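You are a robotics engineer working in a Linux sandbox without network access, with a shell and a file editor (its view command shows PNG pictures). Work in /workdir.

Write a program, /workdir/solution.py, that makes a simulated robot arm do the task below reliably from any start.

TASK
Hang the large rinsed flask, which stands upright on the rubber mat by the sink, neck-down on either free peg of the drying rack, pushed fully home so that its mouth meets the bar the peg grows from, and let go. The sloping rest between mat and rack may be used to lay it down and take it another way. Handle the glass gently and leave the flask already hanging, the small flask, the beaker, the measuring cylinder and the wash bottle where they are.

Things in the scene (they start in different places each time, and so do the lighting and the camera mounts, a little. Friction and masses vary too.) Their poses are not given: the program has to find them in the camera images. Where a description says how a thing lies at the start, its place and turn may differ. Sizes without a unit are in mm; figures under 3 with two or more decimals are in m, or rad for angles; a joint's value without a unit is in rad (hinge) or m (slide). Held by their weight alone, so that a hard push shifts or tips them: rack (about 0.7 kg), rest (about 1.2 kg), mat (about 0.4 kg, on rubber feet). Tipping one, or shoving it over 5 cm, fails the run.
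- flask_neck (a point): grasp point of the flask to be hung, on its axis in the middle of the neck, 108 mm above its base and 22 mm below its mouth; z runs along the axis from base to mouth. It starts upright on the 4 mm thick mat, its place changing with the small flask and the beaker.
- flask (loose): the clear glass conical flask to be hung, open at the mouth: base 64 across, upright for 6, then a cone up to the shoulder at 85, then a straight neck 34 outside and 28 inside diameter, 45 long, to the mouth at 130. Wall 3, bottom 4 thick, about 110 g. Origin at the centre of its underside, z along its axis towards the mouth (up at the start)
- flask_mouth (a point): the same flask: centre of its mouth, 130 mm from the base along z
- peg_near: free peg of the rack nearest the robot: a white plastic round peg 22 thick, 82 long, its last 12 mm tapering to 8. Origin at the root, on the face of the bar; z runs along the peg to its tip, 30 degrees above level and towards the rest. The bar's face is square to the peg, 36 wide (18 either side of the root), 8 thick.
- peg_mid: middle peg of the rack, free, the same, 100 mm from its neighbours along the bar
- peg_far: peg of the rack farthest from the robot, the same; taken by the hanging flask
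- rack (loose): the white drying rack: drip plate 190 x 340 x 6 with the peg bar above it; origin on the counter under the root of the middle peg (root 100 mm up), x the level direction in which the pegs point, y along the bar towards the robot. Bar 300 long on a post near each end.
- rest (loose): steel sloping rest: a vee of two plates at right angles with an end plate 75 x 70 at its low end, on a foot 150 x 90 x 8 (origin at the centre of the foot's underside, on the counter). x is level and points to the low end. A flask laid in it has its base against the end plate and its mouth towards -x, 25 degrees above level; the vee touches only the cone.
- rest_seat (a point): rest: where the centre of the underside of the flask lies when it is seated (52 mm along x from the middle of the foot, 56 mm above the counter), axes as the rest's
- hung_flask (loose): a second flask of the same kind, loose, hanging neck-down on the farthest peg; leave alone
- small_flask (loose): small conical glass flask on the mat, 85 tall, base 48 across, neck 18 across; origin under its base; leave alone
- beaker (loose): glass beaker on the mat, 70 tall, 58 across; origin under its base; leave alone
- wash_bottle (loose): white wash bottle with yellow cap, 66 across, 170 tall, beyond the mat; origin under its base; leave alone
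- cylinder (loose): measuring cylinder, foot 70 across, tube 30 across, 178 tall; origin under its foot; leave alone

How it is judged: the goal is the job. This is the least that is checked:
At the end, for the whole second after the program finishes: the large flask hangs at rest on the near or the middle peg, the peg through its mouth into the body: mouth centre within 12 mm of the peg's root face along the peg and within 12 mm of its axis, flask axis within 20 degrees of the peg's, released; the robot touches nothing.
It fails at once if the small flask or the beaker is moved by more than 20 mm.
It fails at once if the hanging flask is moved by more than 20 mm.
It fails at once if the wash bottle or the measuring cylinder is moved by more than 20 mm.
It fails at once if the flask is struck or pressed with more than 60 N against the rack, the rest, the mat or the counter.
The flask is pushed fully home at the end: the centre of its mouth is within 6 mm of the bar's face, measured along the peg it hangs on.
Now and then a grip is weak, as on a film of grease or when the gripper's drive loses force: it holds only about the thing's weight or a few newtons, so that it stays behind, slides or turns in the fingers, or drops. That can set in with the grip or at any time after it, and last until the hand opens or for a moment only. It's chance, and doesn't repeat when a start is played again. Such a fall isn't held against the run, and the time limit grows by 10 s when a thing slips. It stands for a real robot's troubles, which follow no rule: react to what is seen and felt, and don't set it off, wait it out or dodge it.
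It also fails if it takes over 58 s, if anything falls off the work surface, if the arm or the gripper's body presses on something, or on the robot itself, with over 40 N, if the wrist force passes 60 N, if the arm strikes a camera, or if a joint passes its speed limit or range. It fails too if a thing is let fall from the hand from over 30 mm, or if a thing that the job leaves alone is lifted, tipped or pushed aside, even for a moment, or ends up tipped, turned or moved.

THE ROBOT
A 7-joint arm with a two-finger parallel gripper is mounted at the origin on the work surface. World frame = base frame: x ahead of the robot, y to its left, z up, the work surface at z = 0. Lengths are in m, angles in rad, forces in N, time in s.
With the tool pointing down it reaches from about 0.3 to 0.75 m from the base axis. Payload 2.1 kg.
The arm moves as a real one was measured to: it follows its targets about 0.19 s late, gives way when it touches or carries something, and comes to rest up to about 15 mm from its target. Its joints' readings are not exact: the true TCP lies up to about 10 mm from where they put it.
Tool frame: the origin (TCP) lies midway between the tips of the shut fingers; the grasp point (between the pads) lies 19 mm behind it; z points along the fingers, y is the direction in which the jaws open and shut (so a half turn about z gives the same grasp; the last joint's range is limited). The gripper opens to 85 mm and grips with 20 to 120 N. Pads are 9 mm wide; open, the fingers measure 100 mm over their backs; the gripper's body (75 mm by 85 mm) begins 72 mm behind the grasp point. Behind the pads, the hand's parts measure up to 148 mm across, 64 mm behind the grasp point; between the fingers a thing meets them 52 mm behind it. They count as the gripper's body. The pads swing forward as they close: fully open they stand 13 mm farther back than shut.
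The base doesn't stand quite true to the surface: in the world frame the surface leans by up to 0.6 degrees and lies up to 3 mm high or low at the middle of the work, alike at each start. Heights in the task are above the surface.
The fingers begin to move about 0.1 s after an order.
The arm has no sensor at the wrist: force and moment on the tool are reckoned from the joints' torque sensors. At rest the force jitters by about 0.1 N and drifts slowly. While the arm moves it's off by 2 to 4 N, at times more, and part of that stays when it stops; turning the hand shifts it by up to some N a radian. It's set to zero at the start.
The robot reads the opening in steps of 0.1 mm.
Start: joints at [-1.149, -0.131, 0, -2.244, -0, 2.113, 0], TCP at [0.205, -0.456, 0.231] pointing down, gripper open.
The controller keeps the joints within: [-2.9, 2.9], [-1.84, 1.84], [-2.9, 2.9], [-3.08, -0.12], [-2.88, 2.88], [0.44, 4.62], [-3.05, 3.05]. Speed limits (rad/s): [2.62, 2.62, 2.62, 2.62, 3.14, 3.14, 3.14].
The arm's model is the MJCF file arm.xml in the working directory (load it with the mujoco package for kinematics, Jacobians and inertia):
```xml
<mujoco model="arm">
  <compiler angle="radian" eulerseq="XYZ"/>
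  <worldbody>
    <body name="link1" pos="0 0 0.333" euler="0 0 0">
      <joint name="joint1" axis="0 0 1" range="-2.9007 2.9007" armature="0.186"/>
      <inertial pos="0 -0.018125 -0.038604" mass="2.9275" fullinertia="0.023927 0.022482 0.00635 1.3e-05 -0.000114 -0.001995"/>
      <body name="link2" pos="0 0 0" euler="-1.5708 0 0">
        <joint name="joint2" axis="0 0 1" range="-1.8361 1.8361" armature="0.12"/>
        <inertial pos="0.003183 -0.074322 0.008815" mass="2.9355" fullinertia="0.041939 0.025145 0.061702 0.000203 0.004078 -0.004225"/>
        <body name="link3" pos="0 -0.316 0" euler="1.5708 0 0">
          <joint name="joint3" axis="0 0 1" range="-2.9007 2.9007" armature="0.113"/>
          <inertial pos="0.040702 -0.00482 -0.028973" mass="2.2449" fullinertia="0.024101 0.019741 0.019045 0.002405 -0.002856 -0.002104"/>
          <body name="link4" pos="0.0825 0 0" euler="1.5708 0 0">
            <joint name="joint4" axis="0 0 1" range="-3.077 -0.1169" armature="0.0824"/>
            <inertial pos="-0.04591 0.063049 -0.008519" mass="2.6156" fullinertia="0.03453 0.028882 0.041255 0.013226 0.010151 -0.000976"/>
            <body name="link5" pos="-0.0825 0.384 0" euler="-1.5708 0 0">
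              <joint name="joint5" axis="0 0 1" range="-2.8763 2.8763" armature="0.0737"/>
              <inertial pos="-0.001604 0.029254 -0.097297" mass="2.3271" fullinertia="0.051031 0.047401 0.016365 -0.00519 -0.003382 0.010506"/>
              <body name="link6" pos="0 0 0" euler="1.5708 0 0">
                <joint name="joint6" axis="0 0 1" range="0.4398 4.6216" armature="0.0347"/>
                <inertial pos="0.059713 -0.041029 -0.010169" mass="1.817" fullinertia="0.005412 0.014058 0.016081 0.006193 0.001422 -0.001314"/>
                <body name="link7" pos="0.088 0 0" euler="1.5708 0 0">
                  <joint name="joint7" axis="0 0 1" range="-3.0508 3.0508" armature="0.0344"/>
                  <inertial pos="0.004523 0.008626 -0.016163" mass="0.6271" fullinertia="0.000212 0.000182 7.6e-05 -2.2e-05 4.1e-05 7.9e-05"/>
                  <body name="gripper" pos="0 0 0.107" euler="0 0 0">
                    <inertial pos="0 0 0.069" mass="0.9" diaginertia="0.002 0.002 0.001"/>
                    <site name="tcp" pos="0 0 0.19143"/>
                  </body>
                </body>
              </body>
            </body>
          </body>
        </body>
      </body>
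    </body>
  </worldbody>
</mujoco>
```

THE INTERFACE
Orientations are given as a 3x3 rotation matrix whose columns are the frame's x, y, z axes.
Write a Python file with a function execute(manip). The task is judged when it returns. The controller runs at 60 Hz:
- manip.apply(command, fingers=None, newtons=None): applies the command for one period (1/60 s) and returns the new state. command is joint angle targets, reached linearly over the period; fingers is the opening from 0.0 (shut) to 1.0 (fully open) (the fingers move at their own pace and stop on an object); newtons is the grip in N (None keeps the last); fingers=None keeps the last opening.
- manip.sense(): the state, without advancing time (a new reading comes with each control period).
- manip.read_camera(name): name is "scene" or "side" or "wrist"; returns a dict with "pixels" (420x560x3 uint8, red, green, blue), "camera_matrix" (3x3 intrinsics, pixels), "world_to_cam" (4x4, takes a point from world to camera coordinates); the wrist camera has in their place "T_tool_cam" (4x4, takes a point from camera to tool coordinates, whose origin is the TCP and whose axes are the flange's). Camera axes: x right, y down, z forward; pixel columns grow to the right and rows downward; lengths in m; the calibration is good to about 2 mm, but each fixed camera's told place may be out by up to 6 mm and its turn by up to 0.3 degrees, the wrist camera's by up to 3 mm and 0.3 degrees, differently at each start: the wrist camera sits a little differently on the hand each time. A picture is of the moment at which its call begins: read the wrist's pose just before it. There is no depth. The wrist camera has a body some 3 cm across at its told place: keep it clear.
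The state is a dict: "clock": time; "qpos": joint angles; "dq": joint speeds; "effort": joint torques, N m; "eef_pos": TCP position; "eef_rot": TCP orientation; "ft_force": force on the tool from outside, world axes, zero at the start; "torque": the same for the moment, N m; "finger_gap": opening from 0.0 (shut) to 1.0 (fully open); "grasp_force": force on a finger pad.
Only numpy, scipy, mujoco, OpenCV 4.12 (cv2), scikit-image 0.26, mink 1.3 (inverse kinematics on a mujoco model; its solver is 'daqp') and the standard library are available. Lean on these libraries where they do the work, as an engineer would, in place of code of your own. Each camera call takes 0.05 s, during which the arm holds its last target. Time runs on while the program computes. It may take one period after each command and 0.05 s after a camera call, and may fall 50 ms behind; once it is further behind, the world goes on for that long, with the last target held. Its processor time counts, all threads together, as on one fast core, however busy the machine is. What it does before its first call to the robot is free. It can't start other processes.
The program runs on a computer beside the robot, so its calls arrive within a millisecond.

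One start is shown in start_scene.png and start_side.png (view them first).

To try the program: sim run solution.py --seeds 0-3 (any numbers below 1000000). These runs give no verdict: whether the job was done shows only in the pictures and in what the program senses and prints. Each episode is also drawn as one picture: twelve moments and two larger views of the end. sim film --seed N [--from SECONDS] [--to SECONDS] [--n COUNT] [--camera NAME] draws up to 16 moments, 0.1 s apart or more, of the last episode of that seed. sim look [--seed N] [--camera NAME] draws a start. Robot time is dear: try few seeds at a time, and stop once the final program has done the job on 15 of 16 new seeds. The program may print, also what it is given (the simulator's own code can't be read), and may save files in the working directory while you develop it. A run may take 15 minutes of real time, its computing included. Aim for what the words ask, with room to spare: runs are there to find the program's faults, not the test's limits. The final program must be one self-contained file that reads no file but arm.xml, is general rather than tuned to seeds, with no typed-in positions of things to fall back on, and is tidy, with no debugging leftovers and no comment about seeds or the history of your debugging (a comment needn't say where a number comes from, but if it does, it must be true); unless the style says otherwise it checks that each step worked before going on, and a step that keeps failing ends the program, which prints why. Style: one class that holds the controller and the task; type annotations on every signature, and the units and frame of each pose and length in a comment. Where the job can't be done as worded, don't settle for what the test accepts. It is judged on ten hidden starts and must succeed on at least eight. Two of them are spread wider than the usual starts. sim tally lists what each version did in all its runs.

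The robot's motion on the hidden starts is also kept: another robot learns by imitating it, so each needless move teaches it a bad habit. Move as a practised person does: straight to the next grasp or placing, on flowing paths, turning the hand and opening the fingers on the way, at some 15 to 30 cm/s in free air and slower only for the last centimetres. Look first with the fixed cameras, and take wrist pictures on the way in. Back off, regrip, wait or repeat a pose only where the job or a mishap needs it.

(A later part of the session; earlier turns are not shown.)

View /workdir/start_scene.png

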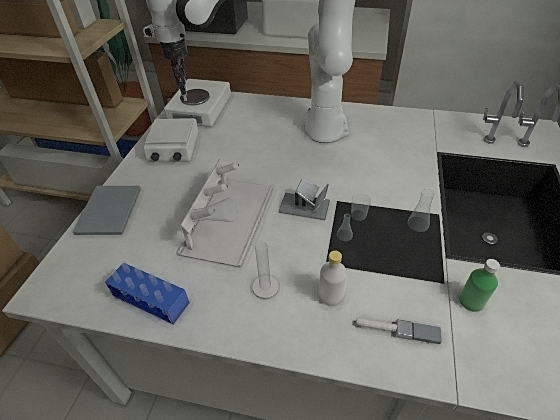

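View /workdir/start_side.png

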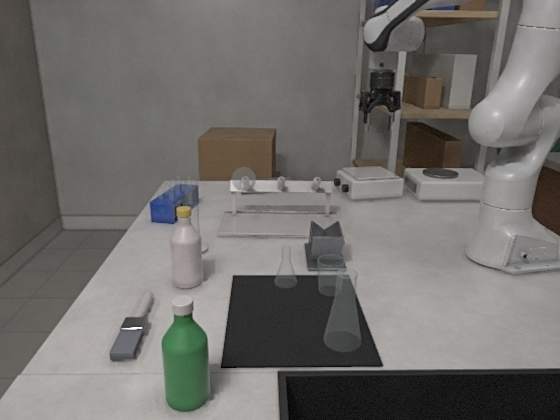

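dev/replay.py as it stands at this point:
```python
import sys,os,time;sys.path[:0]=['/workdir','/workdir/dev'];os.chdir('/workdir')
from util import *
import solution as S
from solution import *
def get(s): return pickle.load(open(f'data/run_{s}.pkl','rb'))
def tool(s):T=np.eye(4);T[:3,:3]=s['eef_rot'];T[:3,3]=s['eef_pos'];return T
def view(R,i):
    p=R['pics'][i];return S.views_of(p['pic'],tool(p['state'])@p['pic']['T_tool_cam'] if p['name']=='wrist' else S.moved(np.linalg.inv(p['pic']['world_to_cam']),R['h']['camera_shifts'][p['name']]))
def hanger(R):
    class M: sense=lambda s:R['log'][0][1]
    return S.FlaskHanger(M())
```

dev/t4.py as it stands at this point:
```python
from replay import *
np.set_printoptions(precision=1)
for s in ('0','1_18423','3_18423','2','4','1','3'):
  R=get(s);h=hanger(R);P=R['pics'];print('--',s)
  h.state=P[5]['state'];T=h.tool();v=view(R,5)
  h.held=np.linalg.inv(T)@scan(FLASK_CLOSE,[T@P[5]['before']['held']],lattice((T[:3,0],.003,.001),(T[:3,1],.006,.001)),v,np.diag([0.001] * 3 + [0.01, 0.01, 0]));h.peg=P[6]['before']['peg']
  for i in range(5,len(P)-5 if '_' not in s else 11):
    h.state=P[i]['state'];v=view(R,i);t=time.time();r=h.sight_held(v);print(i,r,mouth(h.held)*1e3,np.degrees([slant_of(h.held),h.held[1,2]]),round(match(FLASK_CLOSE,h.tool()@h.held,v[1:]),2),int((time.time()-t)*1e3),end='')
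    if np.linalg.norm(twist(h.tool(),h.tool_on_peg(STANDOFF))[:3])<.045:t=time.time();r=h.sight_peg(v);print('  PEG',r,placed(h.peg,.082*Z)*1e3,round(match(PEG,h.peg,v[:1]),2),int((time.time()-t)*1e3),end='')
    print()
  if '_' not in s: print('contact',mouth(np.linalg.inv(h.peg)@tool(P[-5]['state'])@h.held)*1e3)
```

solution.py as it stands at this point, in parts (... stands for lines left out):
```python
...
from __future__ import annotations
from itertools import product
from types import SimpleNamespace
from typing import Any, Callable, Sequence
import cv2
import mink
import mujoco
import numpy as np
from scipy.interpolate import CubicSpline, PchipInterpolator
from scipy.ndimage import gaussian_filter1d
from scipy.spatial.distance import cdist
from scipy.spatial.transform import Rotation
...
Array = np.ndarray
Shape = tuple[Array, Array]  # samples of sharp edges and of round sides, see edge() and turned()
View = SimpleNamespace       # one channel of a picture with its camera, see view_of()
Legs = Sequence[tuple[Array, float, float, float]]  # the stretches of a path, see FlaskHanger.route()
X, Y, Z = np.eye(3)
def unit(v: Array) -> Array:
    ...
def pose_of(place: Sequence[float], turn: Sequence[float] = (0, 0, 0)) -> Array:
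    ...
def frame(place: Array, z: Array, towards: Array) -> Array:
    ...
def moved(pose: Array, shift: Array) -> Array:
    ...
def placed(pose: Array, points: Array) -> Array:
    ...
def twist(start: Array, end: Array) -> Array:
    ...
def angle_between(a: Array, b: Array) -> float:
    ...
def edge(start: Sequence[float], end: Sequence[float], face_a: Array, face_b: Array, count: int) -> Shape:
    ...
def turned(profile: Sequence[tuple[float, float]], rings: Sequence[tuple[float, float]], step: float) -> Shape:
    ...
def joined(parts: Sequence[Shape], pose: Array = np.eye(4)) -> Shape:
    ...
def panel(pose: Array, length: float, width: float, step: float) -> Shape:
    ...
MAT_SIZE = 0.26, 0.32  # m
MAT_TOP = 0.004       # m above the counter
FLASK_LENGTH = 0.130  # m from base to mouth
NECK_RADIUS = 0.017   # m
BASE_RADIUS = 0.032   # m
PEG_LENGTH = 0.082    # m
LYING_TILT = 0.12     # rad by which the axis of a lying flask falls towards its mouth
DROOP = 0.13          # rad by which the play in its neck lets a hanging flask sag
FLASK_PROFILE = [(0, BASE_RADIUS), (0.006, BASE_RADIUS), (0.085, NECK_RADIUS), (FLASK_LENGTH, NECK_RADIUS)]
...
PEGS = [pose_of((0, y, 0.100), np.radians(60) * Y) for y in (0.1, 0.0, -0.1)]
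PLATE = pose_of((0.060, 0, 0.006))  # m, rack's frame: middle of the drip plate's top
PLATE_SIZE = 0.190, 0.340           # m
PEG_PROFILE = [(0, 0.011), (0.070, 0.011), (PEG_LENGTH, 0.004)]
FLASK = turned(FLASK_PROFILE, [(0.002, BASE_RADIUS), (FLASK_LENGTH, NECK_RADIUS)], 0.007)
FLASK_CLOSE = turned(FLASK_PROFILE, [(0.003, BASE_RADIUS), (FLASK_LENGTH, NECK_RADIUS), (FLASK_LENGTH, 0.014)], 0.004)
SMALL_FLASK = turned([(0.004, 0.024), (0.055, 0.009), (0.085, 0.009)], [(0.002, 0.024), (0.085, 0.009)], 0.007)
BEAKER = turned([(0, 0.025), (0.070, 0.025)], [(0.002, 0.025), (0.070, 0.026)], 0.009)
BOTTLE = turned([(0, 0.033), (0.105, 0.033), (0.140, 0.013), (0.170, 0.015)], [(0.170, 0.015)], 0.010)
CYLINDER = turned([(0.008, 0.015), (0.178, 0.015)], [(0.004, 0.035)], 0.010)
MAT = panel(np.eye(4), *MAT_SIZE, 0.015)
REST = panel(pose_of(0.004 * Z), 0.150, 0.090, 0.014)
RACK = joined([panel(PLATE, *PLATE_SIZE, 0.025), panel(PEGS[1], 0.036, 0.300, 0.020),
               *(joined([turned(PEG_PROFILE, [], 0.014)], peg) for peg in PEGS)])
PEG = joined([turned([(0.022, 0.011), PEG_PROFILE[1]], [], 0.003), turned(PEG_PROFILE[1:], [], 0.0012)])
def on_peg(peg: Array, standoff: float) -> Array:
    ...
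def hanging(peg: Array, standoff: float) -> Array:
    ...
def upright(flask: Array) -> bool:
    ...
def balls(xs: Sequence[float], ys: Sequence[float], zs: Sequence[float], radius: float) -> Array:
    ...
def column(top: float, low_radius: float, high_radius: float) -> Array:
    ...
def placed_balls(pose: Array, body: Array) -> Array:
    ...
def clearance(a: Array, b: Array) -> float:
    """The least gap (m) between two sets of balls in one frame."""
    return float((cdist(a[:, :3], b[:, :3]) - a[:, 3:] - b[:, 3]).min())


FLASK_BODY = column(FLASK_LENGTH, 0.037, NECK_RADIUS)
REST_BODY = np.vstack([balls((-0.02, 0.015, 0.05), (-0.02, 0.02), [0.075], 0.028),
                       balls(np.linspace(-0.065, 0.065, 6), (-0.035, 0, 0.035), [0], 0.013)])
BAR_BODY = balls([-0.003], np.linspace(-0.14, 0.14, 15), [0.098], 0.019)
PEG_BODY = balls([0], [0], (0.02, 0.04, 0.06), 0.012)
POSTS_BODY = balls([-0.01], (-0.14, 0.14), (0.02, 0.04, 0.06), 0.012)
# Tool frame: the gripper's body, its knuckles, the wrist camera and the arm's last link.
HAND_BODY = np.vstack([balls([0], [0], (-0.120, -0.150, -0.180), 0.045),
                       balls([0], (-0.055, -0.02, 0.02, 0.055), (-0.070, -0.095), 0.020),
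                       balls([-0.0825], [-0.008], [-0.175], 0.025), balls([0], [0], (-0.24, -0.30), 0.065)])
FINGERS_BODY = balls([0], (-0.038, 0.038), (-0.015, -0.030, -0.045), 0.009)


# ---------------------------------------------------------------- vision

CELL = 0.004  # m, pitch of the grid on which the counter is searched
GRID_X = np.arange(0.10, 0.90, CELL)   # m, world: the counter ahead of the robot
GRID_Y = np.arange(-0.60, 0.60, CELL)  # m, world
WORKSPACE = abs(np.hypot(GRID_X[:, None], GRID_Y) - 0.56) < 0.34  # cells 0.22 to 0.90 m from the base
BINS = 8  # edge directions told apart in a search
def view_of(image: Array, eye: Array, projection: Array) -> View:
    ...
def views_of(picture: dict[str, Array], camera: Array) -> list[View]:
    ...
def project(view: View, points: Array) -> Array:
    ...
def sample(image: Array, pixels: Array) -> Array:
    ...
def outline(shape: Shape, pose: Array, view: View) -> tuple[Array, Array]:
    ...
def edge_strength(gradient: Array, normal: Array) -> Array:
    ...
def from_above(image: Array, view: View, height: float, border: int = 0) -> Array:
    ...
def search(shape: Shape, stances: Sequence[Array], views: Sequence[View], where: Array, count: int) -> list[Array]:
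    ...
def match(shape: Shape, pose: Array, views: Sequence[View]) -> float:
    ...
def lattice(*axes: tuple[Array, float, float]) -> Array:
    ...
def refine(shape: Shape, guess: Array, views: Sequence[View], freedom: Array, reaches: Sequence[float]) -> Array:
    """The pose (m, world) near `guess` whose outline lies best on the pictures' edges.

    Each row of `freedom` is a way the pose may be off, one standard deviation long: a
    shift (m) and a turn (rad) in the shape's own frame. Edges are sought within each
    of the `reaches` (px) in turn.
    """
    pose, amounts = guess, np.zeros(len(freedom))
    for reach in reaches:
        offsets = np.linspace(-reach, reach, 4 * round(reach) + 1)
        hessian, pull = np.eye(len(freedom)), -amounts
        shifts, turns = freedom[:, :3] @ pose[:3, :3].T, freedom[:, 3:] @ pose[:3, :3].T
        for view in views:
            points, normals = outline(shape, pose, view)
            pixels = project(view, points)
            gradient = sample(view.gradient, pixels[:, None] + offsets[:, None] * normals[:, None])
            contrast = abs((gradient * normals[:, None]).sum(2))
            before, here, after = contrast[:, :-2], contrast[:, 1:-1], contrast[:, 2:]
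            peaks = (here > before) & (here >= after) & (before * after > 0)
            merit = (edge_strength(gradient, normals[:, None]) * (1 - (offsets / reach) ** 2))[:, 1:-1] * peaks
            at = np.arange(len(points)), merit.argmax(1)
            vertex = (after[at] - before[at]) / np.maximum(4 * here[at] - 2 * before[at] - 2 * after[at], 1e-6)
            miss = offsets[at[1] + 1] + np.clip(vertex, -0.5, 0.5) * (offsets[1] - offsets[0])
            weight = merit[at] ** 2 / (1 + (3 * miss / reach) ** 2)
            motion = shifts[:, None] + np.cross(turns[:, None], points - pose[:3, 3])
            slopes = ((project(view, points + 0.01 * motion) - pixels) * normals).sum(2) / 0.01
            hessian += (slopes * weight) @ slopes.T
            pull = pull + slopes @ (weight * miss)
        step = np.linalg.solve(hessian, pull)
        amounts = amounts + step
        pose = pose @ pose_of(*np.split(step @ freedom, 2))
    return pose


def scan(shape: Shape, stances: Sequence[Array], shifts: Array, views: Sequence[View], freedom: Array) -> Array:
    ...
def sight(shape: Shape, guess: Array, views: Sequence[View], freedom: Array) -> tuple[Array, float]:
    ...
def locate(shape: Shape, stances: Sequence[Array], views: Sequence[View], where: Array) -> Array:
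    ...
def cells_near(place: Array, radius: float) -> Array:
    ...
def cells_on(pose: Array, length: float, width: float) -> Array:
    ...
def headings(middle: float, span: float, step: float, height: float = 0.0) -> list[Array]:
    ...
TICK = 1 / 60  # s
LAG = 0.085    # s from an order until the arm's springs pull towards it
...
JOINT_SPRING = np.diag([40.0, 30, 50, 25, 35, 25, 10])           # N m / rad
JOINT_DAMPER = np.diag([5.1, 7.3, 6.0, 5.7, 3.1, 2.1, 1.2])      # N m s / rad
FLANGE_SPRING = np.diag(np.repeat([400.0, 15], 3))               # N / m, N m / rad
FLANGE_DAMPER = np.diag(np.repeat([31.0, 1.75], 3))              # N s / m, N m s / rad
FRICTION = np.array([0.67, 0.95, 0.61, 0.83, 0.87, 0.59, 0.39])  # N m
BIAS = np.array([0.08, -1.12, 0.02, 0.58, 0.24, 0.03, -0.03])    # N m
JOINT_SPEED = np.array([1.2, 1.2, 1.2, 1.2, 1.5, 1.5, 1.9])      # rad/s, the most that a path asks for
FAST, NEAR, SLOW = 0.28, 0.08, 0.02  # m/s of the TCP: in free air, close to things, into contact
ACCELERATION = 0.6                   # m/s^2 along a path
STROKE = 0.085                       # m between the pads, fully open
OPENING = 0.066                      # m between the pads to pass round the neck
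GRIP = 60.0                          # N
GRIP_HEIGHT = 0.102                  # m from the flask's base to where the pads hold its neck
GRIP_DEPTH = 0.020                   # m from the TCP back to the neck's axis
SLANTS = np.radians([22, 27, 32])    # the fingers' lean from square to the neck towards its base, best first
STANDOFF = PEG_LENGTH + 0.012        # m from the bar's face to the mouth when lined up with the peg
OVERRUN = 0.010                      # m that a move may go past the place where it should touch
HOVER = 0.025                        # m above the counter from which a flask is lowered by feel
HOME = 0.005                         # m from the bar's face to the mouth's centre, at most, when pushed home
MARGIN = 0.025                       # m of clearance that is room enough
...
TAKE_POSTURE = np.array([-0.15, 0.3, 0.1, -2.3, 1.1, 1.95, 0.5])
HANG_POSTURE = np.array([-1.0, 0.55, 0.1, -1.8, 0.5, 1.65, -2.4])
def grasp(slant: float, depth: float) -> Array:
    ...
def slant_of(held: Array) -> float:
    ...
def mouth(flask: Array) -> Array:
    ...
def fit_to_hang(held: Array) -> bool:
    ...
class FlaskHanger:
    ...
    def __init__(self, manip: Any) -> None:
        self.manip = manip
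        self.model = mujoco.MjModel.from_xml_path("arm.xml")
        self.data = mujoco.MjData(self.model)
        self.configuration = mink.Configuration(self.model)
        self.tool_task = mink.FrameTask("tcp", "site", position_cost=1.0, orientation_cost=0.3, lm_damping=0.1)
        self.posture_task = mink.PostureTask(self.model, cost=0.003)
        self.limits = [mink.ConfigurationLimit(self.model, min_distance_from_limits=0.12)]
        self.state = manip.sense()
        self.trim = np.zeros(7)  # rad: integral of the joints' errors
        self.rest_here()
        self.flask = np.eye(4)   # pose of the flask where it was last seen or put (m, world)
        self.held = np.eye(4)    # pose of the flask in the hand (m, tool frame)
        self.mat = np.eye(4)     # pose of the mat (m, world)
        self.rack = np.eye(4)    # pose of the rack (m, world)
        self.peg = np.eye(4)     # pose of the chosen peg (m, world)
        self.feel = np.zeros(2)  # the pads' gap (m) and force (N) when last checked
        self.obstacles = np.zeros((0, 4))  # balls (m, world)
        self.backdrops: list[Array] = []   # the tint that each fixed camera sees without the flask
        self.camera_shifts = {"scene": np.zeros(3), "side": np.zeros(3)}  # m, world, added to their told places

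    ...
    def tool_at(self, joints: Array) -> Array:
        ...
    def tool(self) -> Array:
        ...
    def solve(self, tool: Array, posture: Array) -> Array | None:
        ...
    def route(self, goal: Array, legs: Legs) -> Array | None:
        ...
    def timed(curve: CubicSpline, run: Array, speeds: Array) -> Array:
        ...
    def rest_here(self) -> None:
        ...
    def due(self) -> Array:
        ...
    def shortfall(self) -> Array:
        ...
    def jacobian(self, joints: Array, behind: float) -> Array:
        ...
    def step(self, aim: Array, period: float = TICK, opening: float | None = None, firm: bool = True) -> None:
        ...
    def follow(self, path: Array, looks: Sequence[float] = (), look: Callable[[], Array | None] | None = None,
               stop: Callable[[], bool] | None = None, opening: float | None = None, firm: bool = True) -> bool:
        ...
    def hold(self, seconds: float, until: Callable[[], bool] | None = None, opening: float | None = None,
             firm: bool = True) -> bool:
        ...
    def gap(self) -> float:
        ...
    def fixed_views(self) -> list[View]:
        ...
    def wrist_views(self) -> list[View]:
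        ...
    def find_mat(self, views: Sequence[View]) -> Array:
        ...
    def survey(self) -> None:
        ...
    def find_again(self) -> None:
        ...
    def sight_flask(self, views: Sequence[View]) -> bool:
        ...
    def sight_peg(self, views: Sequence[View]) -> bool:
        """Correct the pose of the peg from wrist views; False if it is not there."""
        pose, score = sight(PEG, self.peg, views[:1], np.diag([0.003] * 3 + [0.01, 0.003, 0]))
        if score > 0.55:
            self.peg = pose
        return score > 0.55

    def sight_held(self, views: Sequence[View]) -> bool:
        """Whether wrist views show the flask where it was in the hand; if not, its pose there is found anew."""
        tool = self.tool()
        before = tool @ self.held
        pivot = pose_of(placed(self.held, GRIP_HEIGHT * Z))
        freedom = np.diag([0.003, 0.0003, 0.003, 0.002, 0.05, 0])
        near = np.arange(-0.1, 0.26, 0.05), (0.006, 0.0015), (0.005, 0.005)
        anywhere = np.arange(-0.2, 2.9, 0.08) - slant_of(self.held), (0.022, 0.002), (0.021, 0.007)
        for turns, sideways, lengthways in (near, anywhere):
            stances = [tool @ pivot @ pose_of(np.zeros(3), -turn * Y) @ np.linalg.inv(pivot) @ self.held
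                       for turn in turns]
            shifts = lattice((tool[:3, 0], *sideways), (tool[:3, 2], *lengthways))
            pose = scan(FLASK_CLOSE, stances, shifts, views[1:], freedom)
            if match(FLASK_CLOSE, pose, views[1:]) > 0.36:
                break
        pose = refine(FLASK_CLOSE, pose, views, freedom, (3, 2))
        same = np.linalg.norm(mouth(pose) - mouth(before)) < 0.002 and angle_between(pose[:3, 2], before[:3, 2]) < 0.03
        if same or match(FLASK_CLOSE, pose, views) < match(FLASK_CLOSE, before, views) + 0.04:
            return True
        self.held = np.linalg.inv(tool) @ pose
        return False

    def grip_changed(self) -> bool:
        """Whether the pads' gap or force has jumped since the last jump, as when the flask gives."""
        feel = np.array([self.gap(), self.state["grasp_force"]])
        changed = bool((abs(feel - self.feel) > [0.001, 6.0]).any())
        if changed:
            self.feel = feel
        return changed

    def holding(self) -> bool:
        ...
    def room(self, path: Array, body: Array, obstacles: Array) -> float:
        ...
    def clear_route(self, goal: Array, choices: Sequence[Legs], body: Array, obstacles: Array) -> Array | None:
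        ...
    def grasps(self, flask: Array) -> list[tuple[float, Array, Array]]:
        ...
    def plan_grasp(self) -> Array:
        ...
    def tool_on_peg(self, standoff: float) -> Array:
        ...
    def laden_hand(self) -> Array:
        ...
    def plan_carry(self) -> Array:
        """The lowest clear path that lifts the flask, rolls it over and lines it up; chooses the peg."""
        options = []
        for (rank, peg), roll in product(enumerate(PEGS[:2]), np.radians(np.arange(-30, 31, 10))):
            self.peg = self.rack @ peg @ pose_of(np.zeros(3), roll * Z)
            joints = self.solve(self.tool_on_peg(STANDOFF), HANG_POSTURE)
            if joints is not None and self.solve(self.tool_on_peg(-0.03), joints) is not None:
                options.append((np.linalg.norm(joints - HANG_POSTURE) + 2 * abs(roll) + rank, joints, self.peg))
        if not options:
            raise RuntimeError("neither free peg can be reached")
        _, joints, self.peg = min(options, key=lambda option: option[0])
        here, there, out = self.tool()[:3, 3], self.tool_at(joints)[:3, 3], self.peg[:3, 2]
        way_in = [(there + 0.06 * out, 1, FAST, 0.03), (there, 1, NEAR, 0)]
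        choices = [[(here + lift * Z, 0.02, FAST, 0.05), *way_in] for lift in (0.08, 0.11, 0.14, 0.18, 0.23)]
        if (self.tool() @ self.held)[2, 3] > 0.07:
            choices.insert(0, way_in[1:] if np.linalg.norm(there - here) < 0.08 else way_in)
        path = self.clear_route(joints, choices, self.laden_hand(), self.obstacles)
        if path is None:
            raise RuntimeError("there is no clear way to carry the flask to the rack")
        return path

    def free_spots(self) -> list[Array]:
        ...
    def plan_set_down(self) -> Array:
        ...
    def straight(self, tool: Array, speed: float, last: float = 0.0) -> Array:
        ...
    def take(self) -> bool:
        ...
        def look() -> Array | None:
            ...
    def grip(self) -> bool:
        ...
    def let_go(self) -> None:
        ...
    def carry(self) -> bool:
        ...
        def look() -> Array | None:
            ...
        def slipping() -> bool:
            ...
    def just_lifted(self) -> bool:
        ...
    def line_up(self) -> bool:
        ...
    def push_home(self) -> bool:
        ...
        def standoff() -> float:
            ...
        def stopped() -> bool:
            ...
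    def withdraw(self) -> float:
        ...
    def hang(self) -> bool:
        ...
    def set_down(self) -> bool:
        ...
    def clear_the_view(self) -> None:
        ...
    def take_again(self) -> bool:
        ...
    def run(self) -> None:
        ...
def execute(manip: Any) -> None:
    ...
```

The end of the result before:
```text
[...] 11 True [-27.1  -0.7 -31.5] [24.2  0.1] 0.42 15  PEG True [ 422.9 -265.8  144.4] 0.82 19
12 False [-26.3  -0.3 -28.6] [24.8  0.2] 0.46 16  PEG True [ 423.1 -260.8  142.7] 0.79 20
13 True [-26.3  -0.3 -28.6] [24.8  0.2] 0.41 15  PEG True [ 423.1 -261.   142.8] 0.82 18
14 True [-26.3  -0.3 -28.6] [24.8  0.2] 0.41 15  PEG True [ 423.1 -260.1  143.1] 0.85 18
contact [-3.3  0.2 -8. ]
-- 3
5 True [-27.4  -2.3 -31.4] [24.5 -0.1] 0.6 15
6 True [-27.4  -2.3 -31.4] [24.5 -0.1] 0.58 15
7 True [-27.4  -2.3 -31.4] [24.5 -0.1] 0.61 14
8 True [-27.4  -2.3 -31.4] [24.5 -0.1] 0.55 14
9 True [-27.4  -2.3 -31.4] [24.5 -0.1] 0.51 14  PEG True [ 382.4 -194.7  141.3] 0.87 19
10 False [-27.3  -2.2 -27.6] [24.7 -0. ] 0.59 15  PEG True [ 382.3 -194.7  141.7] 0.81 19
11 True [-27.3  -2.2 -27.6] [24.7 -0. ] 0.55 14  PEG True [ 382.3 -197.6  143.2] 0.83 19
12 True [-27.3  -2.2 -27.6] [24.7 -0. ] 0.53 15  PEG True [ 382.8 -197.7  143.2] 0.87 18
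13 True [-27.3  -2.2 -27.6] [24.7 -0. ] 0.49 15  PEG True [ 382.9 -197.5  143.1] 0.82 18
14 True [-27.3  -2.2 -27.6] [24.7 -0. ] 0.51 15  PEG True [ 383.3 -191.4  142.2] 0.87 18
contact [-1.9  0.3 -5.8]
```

```bash
cd /workdir/dev; python -c "
from replay import *
R=get(1);p=R['pics'][12]['pic']['pixels'].mean(2)
print(p[100:104].mean(0)[200:320].round().astype(int))
ims=[get(s)['pics'][i]['pic']['pixels'][140:310,190:330] for s,i in ((1,5),(1,12),(3,5),(3,11))]
montage(ims,4,scale=3.4)"
python - <<'E'
s=open('part1.py').read()
s=s.replace('''            merit = (edge_strength(gradient, normals[:, None]) * (1 - (offsets / reach) ** 2))[:, 1:-1] * peaks
            at = np.arange(len(points)), merit.argmax(1)''','''            merit = (edge_strength(gradient, normals[:, None]) * (1 - (offsets / reach) ** 2))[:, 1:-1] * peaks
            at = np.arange(len(points)), (merit * here).argmax(1)''')
open('part1.py','w').write(s)
E
cat part?.py > ../solution.py; OMP_NUM_THREADS=1 python t4.py | grep -E "^--|^5|False|PEG|contact"
```

View /workdir/pics/z.png

```text
[210 217 220 215 212 213 213 213 214 214 215 221 233 238 232 220 213 215 217 223 228 228 217 197 183 179 180 176 174 171 166 162 158 154 152 147 143 144 158
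 154 151 149 147 145 143 139 133 131 126 125 120 117 115 110 106 107 106 104 103 103 103 108 107 106 106 108 110 106 108 108 108 108 108 111 112 114 119 121
 119 125 132 144 159 171 201 202 201 200 199 199 198 198 198 197 196 200 199 198 199 199 199 198 197 199 201 202 204 202 202 202 206 205 205 203 202 205 206
 206 206 207]
-- 0
5 True [-26.7  -3.5 -34.9] [31.6 -0.3] 0.49 13
10 True [-26.7  -3.5 -34.9] [31.6 -0.3] 0.43 15  PEG True [ 391.6 -308.7  143.2] 0.86 18
11 True [-26.7  -3.5 -34.9] [31.6 -0.3] 0.44 13  PEG True [ 391.7 -308.8  143.5] 0.85 17
12 True [-26.7  -3.5 -34.9] [31.6 -0.3] 0.41 14  PEG True [ 391.1 -311.3  143.9] 0.79 18
13 True [-26.7  -3.5 -34.9] [31.6 -0.3] 0.42 14  PEG True [ 390.9 -312.5  143. ] 0.76 18
14 True [-26.7  -3.5 -34.9] [31.6 -0.3] 0.41 13  PEG True [ 391.4 -311.2  144.1] 0.81 17
15 True [-26.7  -3.5 -34.9] [31.6 -0.3] 0.42 14  PEG True [ 391.  -313.6  143. ] 0.82 15
contact [ 0.9  0.9 -1.7]
-- 1_18423
5 True [-27.   -0.6 -31.4] [24.2  0.2] 0.46 14
6 False [-29.1  -0.4 -29.9] [24.   0.2] 0.49 15
7 False [-27.5  -0.2 -37.2] [32.6  0.2] 0.41 14
-- 3_18423
5 True [-27.5  -2.3 -31.4] [24.3 -0.2] 0.59 13
6 False [-29.6  -2.4 -28.4] [25.4 -0.3] 0.57 14
8 False [-26.6  -2.6 -27.9] [33.2 -0.4] 0.54 16
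9 True [-26.6  -2.6 -27.9] [33.2 -0.4] 0.51 15  PEG True [ 382.4 -195.5  141.9] 0.8 18
10 True [-26.6  -2.6 -27.9] [33.2 -0.4] 0.5 15  PEG True [ 382.3 -195.5  141.9] 0.86 18
-- 2
5 True [-27.5  -3.3 -31. ] [25.  -0.4] 0.44 13
9 True [-27.5  -3.3 -31. ] [25.  -0.4] 0.4 13  PEG True [ 354.6 -309.7  142.8] 0.89 19
10 True [-27.5  -3.3 -31. ] [25.  -0.4] 0.44 14  PEG True [ 354.8 -311.   144. ] 0.86 18
11 True [-27.5  -3.3 -31. ] [25.  -0.4] 0.43 13  PEG True [ 354.7 -310.9  144.1] 0.78 18
12 True [-27.5  -3.3 -31. ] [25.  -0.4] 0.41 13  PEG True [ 354.5 -310.4  143.9] 0.83 18
13 True [-27.5  -3.3 -31. ] [25.  -0.4] 0.42 13  PEG True [ 354.6 -310.6  143.8] 0.87 17
14 True [-27.5  -3.3 -31. ] [25.  -0.4] 0.41 14  PEG True [ 354.7 -307.9  143.2] 0.89 18
contact [ -3.4 -25.3  39.8]
-- 4
5 True [-27.6  -2.5 -30.9] [24.4 -0.5] 0.58 14
9 True [-27.6  -2.5 -30.9] [24.4 -0.5] 0.55 13  PEG True [ 346.2 -198.4  139. ] 0.9 18
10 True [-27.6  -2.5 -30.9] [24.4 -0.5] 0.55 14  PEG True [ 346.4 -200.2  140.1] 0.92 18
11 True [-27.6  -2.5 -30.9] [24.4 -0.5] 0.55 13  PEG True [ 346.7 -200.3  140.3] 0.91 18
12 True [-27.6  -2.5 -30.9] [24.4 -0.5] 0.5 13  PEG True [ 346.9 -200.5  140.4] 0.91 18
13 False [-26.2  -2.6 -29.3] [25.4 -0.5] 0.52 14  PEG True [ 347.  -200.6  140.3] 0.9 17
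14 True [-26.2  -2.6 -29.3] [25.4 -0.5] 0.52 13  PEG True [ 346.9 -200.2  140.4] 0.83 16
contact [ 1.7 -0.2 -1.5]
-- 1
5 True [-27.1  -0.6 -31.5] [24.2  0.1] 0.44 14
9 True [-27.1  -0.6 -31.5] [24.2  0.1] 0.45 14  PEG True [ 422.9 -266.5  144.8] 0.85 17
10 True [-27.1  -0.6 -31.5] [24.2  0.1] 0.44 14  PEG True [ 422.9 -266.3  144.7] 0.87 17
11 True [-27.1  -0.6 -31.5] [24.2  0.1] 0.42 13  PEG True [ 422.9 -265.7  144.4] 0.82 17
12 True [-27.1  -0.6 -31.5] [24.2  0.1] 0.41 14  PEG True [ 423.1 -260.2  142.5] 0.79 17
13 False [-23.5  -0.2 -31.5] [26.8  0.2] 0.43 14  PEG True [ 423.  -260.7  142.8] 0.82 17
14 True [-23.5  -0.2 -31.5] [26.8  0.2] 0.42 14  PEG True [ 423.1 -260.2  143.2] 0.85 17
contact [-7.1  0.1 -6.6]
-- 3
5 True [-27.4  -2.3 -31.5] [24.4 -0.1] 0.6 13
9 True [-27.4  -2.3 -31.5] [24.4 -0.1] 0.5 14  PEG True [ 382.4 -194.8  141.4] 0.87 17
10 False [-27.2  -2.2 -27.5] [24.7 -0. ] 0.59 15  PEG True [ 382.3 -194.6  141.7] 0.81 18
11 True [-27.2  -2.2 -27.5] [24.7 -0. ] 0.55 13  PEG True [ 382.4 -197.6  143.2] 0.83 18
12 True [-27.2  -2.2 -27.5] [24.7 -0. ] 0.54 14  PEG True [ 382.8 -197.5  143.2] 0.87 17
13 True [-27.2  -2.2 -27.5] [24.7 -0. ] 0.49 15  PEG True [ 382.9 -197.5  143.1] 0.82 18
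14 True [-27.2  -2.2 -27.5] [24.7 -0. ] 0.51 13  PEG True [ 383.3 -191.5  142.2] 0.87 18
contact [-1.9  0.3 -5.6]
```

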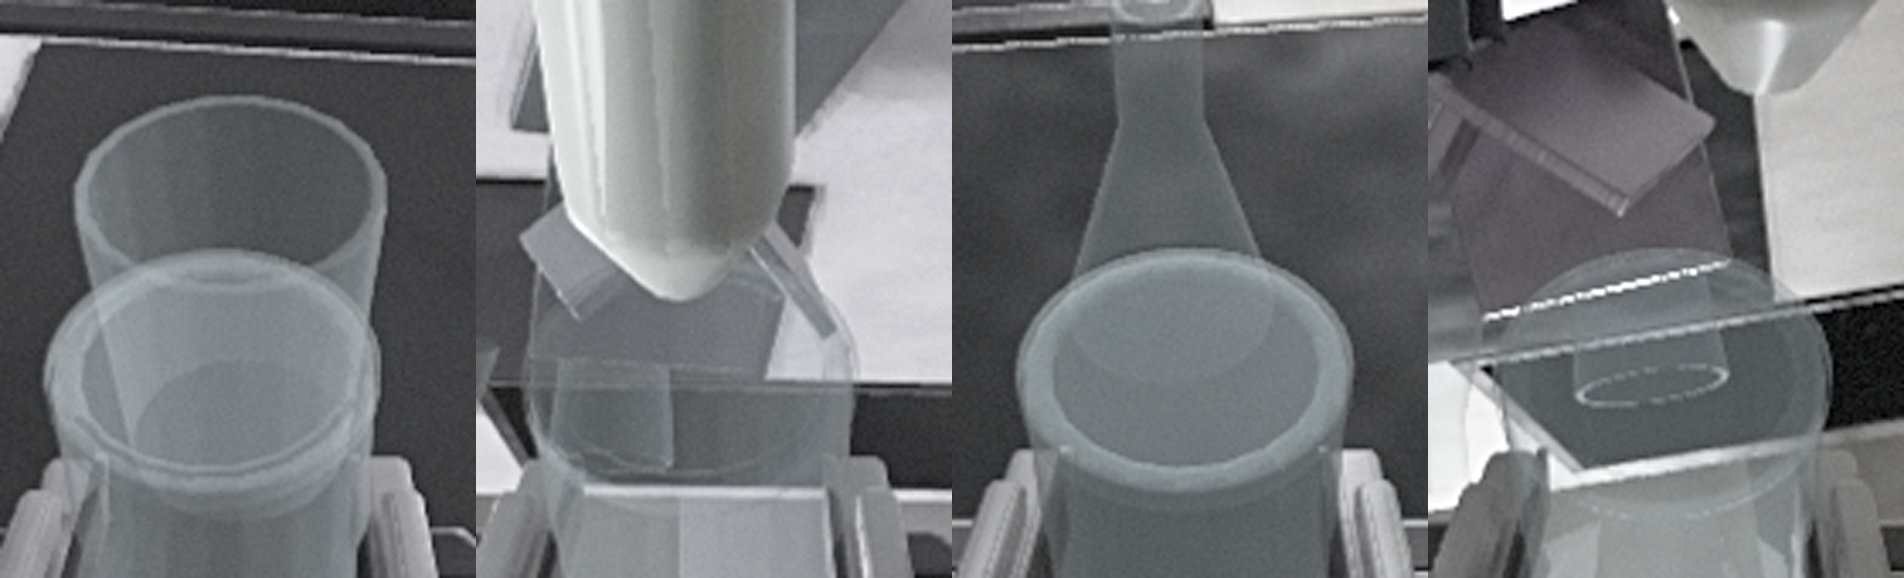

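```bash
cd /workdir/dev; python -c "
from replay import *
D=[]
for s in range(5):
  R=get(s)
  for i in (3,4): D.append((view(R,i),R['pics'][i]['after']['flask']))
def ev(zb,zo,ro,zi,ri):
    sh=turned(FLASK_PROFILE,[(zb,.032),(zo,ro),(zi,ri)],.004);o=[]
    for v,g in D:
      p=refine(sh,g,v,np.diag([.004]*3+[.002,.002,0]),(5,4,3,2,2))
      pts,n=outline(sh,p,v[0]);o.append(np.mean([np.sqrt(abs((sample(w.gradient,project(w,pts)[None])[0]*n).sum(1))).mean() for w in v]))
    return np.mean(o)
x=np.array([.003,.13,.017,.13,.014]);print(ev(*x))
for it in range(2):
  for k in range(5):
    c=[x+np.eye(5)[k]*d for d in np.arange(-4,5)*(.0002 if k in(2,4) else .0005)];x=max(c,key=lambda y:ev(*y))
print(x,ev(*x))
"
python - <<'E'
s=open('part3.py').read()
s=s.replace('''        pose, score = sight(PEG, self.peg, views[:1], np.diag([0.003] * 3 + [0.01, 0.003, 0]))
        if score > 0.55:
            self.peg = pose
        return score > 0.55
''','''        freedom = np.diag([0.003] * 3 + [0.01, 0.003, 0])
        pose, score = sight(PEG, self.peg, views[:1], freedom)
        if score < 0.55:
            return False
        self.peg_views = [*self.peg_views[-3:], views[0]]
        found = [refine(PEG, guess, self.peg_views, freedom, (8, 6, 4, 4)) for guess in (self.peg, pose)]
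        self.peg = max(found, key=lambda option: match(PEG, option, self.peg_views))
        return bool(np.linalg.norm(placed(self.peg, PEG_LENGTH * Z) - placed(pose, PEG_LENGTH * Z)) < 0.008)
''').replace('"""Correct the pose of the peg from wrist views; False if it is not there."""','"""Fit the peg\'s pose to these wrist views and the last few; False if it is not there or they disagree."""')
s=s.replace('''        same = np.linalg.norm(mouth(pose) - mouth(before)) < 0.002 and angle_between(pose[:3, 2], before[:3, 2]) < 0.03
        if same or''','''        marks = np.array([FLASK_LENGTH * Z, BASE_RADIUS * X])
        drift = abs(project(views[0], placed(pose, marks)) - project(views[0], placed(before, marks))).max()  # px
        if drift < 4 or''')
s=s.replace('''        _, joints, self.peg = min(options, key=lambda option: option[0])
''','''        _, joints, self.peg = min(options, key=lambda option: option[0])
        self.peg_views = []
''')
open('part3.py','w').write(s)
s=open('part2.py').read()
s=s.replace("        self.feel =","        self.peg_views: list[View] = []\n        self.feel =",1)
open('part2.py','w').write(s)
s=open('part1.py').read()
s=s.replace("FINGERS_BODY = balls([0], (-0.038, 0.038), (-0.015, -0.030, -0.045), 0.009)","OPEN_HAND_BODY = np.vstack([HAND_BODY, balls([0], (-0.038, 0.038), (-0.015, -0.030, -0.045), 0.009)])")
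open('part1.py','w').write(s)
E
cat part?.py > ../solution.py; sed -i 's/len(P)-5 if/13+(s=="0") if/' t4.py; OMP_NUM_THREADS=1 python t4.py | grep -E "^--|False|PEG|contact"
```

```text
2.8619882225024824
[0.     0.1305 0.0174 0.1305 0.014 ] 2.9204795988676753
-- 0
10 True [-26.7  -3.5 -34.9] [31.6 -0.3] 0.43 16  PEG True [ 391.7 -308.5  143.1] 0.86 25
11 True [-26.7  -3.5 -34.9] [31.6 -0.3] 0.44 15  PEG True [ 391.6 -309.2  143.4] 0.85 24
12 True [-26.7  -3.5 -34.9] [31.6 -0.3] 0.41 13  PEG True [ 391.4 -310.   143.6] 0.79 28
13 True [-26.7  -3.5 -34.9] [31.6 -0.3] 0.42 15  PEG True [ 391.4 -310.4  143.8] 0.73 31
contact [-0.4  1.1 -4.8]
-- 1_18423
6 False [-29.1  -0.4 -29.9] [24.   0.2] 0.49 16
7 False [-27.5  -0.2 -37.2] [32.6  0.2] 0.41 16
-- 3_18423
6 False [-29.6  -2.4 -28.4] [25.4 -0.3] 0.57 15
8 False [-26.6  -2.6 -27.9] [33.2 -0.4] 0.54 14
9 True [-26.6  -2.6 -27.9] [33.2 -0.4] 0.51 15  PEG True [ 382.7 -197.6  143.3] 0.87 23
10 True [-26.6  -2.6 -27.9] [33.2 -0.4] 0.5 15  PEG True [ 382.3 -197.5  143. ] 0.87 26
-- 2
9 True [-27.5  -3.3 -31. ] [25.  -0.4] 0.4 15  PEG True [ 354.5 -311.1  143.6] 0.86 23
10 True [-27.5  -3.3 -31. ] [25.  -0.4] 0.44 15  PEG True [ 354.4 -311.7  144. ] 0.8 26
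11 True [-27.5  -3.3 -31. ] [25.  -0.4] 0.43 15  PEG True [ 354.5 -311.7  144.1] 0.82 30
12 True [-27.5  -3.3 -31. ] [25.  -0.4] 0.41 15  PEG True [ 354.5 -311.7  144.2] 0.85 32
contact [ -0.7 -24.5  42.1]
-- 4
9 True [-27.6  -2.5 -30.9] [24.4 -0.5] 0.55 15  PEG True [ 346.3 -200.3  140.1] 0.9 22
10 True [-27.6  -2.5 -30.9] [24.4 -0.5] 0.55 14  PEG True [ 346.3 -200.5  140.1] 0.92 25
11 True [-27.6  -2.5 -30.9] [24.4 -0.5] 0.55 14  PEG True [ 346.4 -200.9  140.4] 0.9 26
12 True [-27.6  -2.5 -30.9] [24.4 -0.5] 0.5 14  PEG True [ 346.5 -201.1  140.5] 0.89 29
contact [ 1.2 -0.2 -2.6]
-- 1
9 True [-27.1  -0.6 -31.5] [24.2  0.1] 0.45 13  PEG True [ 422.9 -266.4  144.7] 0.87 21
10 True [-27.1  -0.6 -31.5] [24.2  0.1] 0.44 14  PEG True [ 422.9 -266.4  144.7] 0.86 23
11 True [-27.1  -0.6 -31.5] [24.2  0.1] 0.42 14  PEG True [ 422.9 -266.1  144.6] 0.82 25
12 True [-27.1  -0.6 -31.5] [24.2  0.1] 0.41 14  PEG True [ 422.8 -265.8  144.4] 0.76 28
contact [-1.8 -0.5 -5.8]
-- 3
8 False [-26.8  -2.3 -29.6] [25.3 -0.1] 0.58 14
9 True [-26.8  -2.3 -29.6] [25.3 -0.1] 0.53 13  PEG True [ 382.4 -196.1  142.1] 0.86 20
10 True [-26.8  -2.3 -29.6] [25.3 -0.1] 0.55 12  PEG True [ 382.3 -197.7  143.1] 0.83 22
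11 True [-26.8  -2.3 -29.6] [25.3 -0.1] 0.56 12  PEG True [ 382.3 -198.   143.3] 0.81 24
12 True [-26.8  -2.3 -29.6] [25.3 -0.1] 0.56 13  PEG True [ 382.4 -198.3  143.4] 0.86 31
contact [ 0.3  0.9 -0.9]
```

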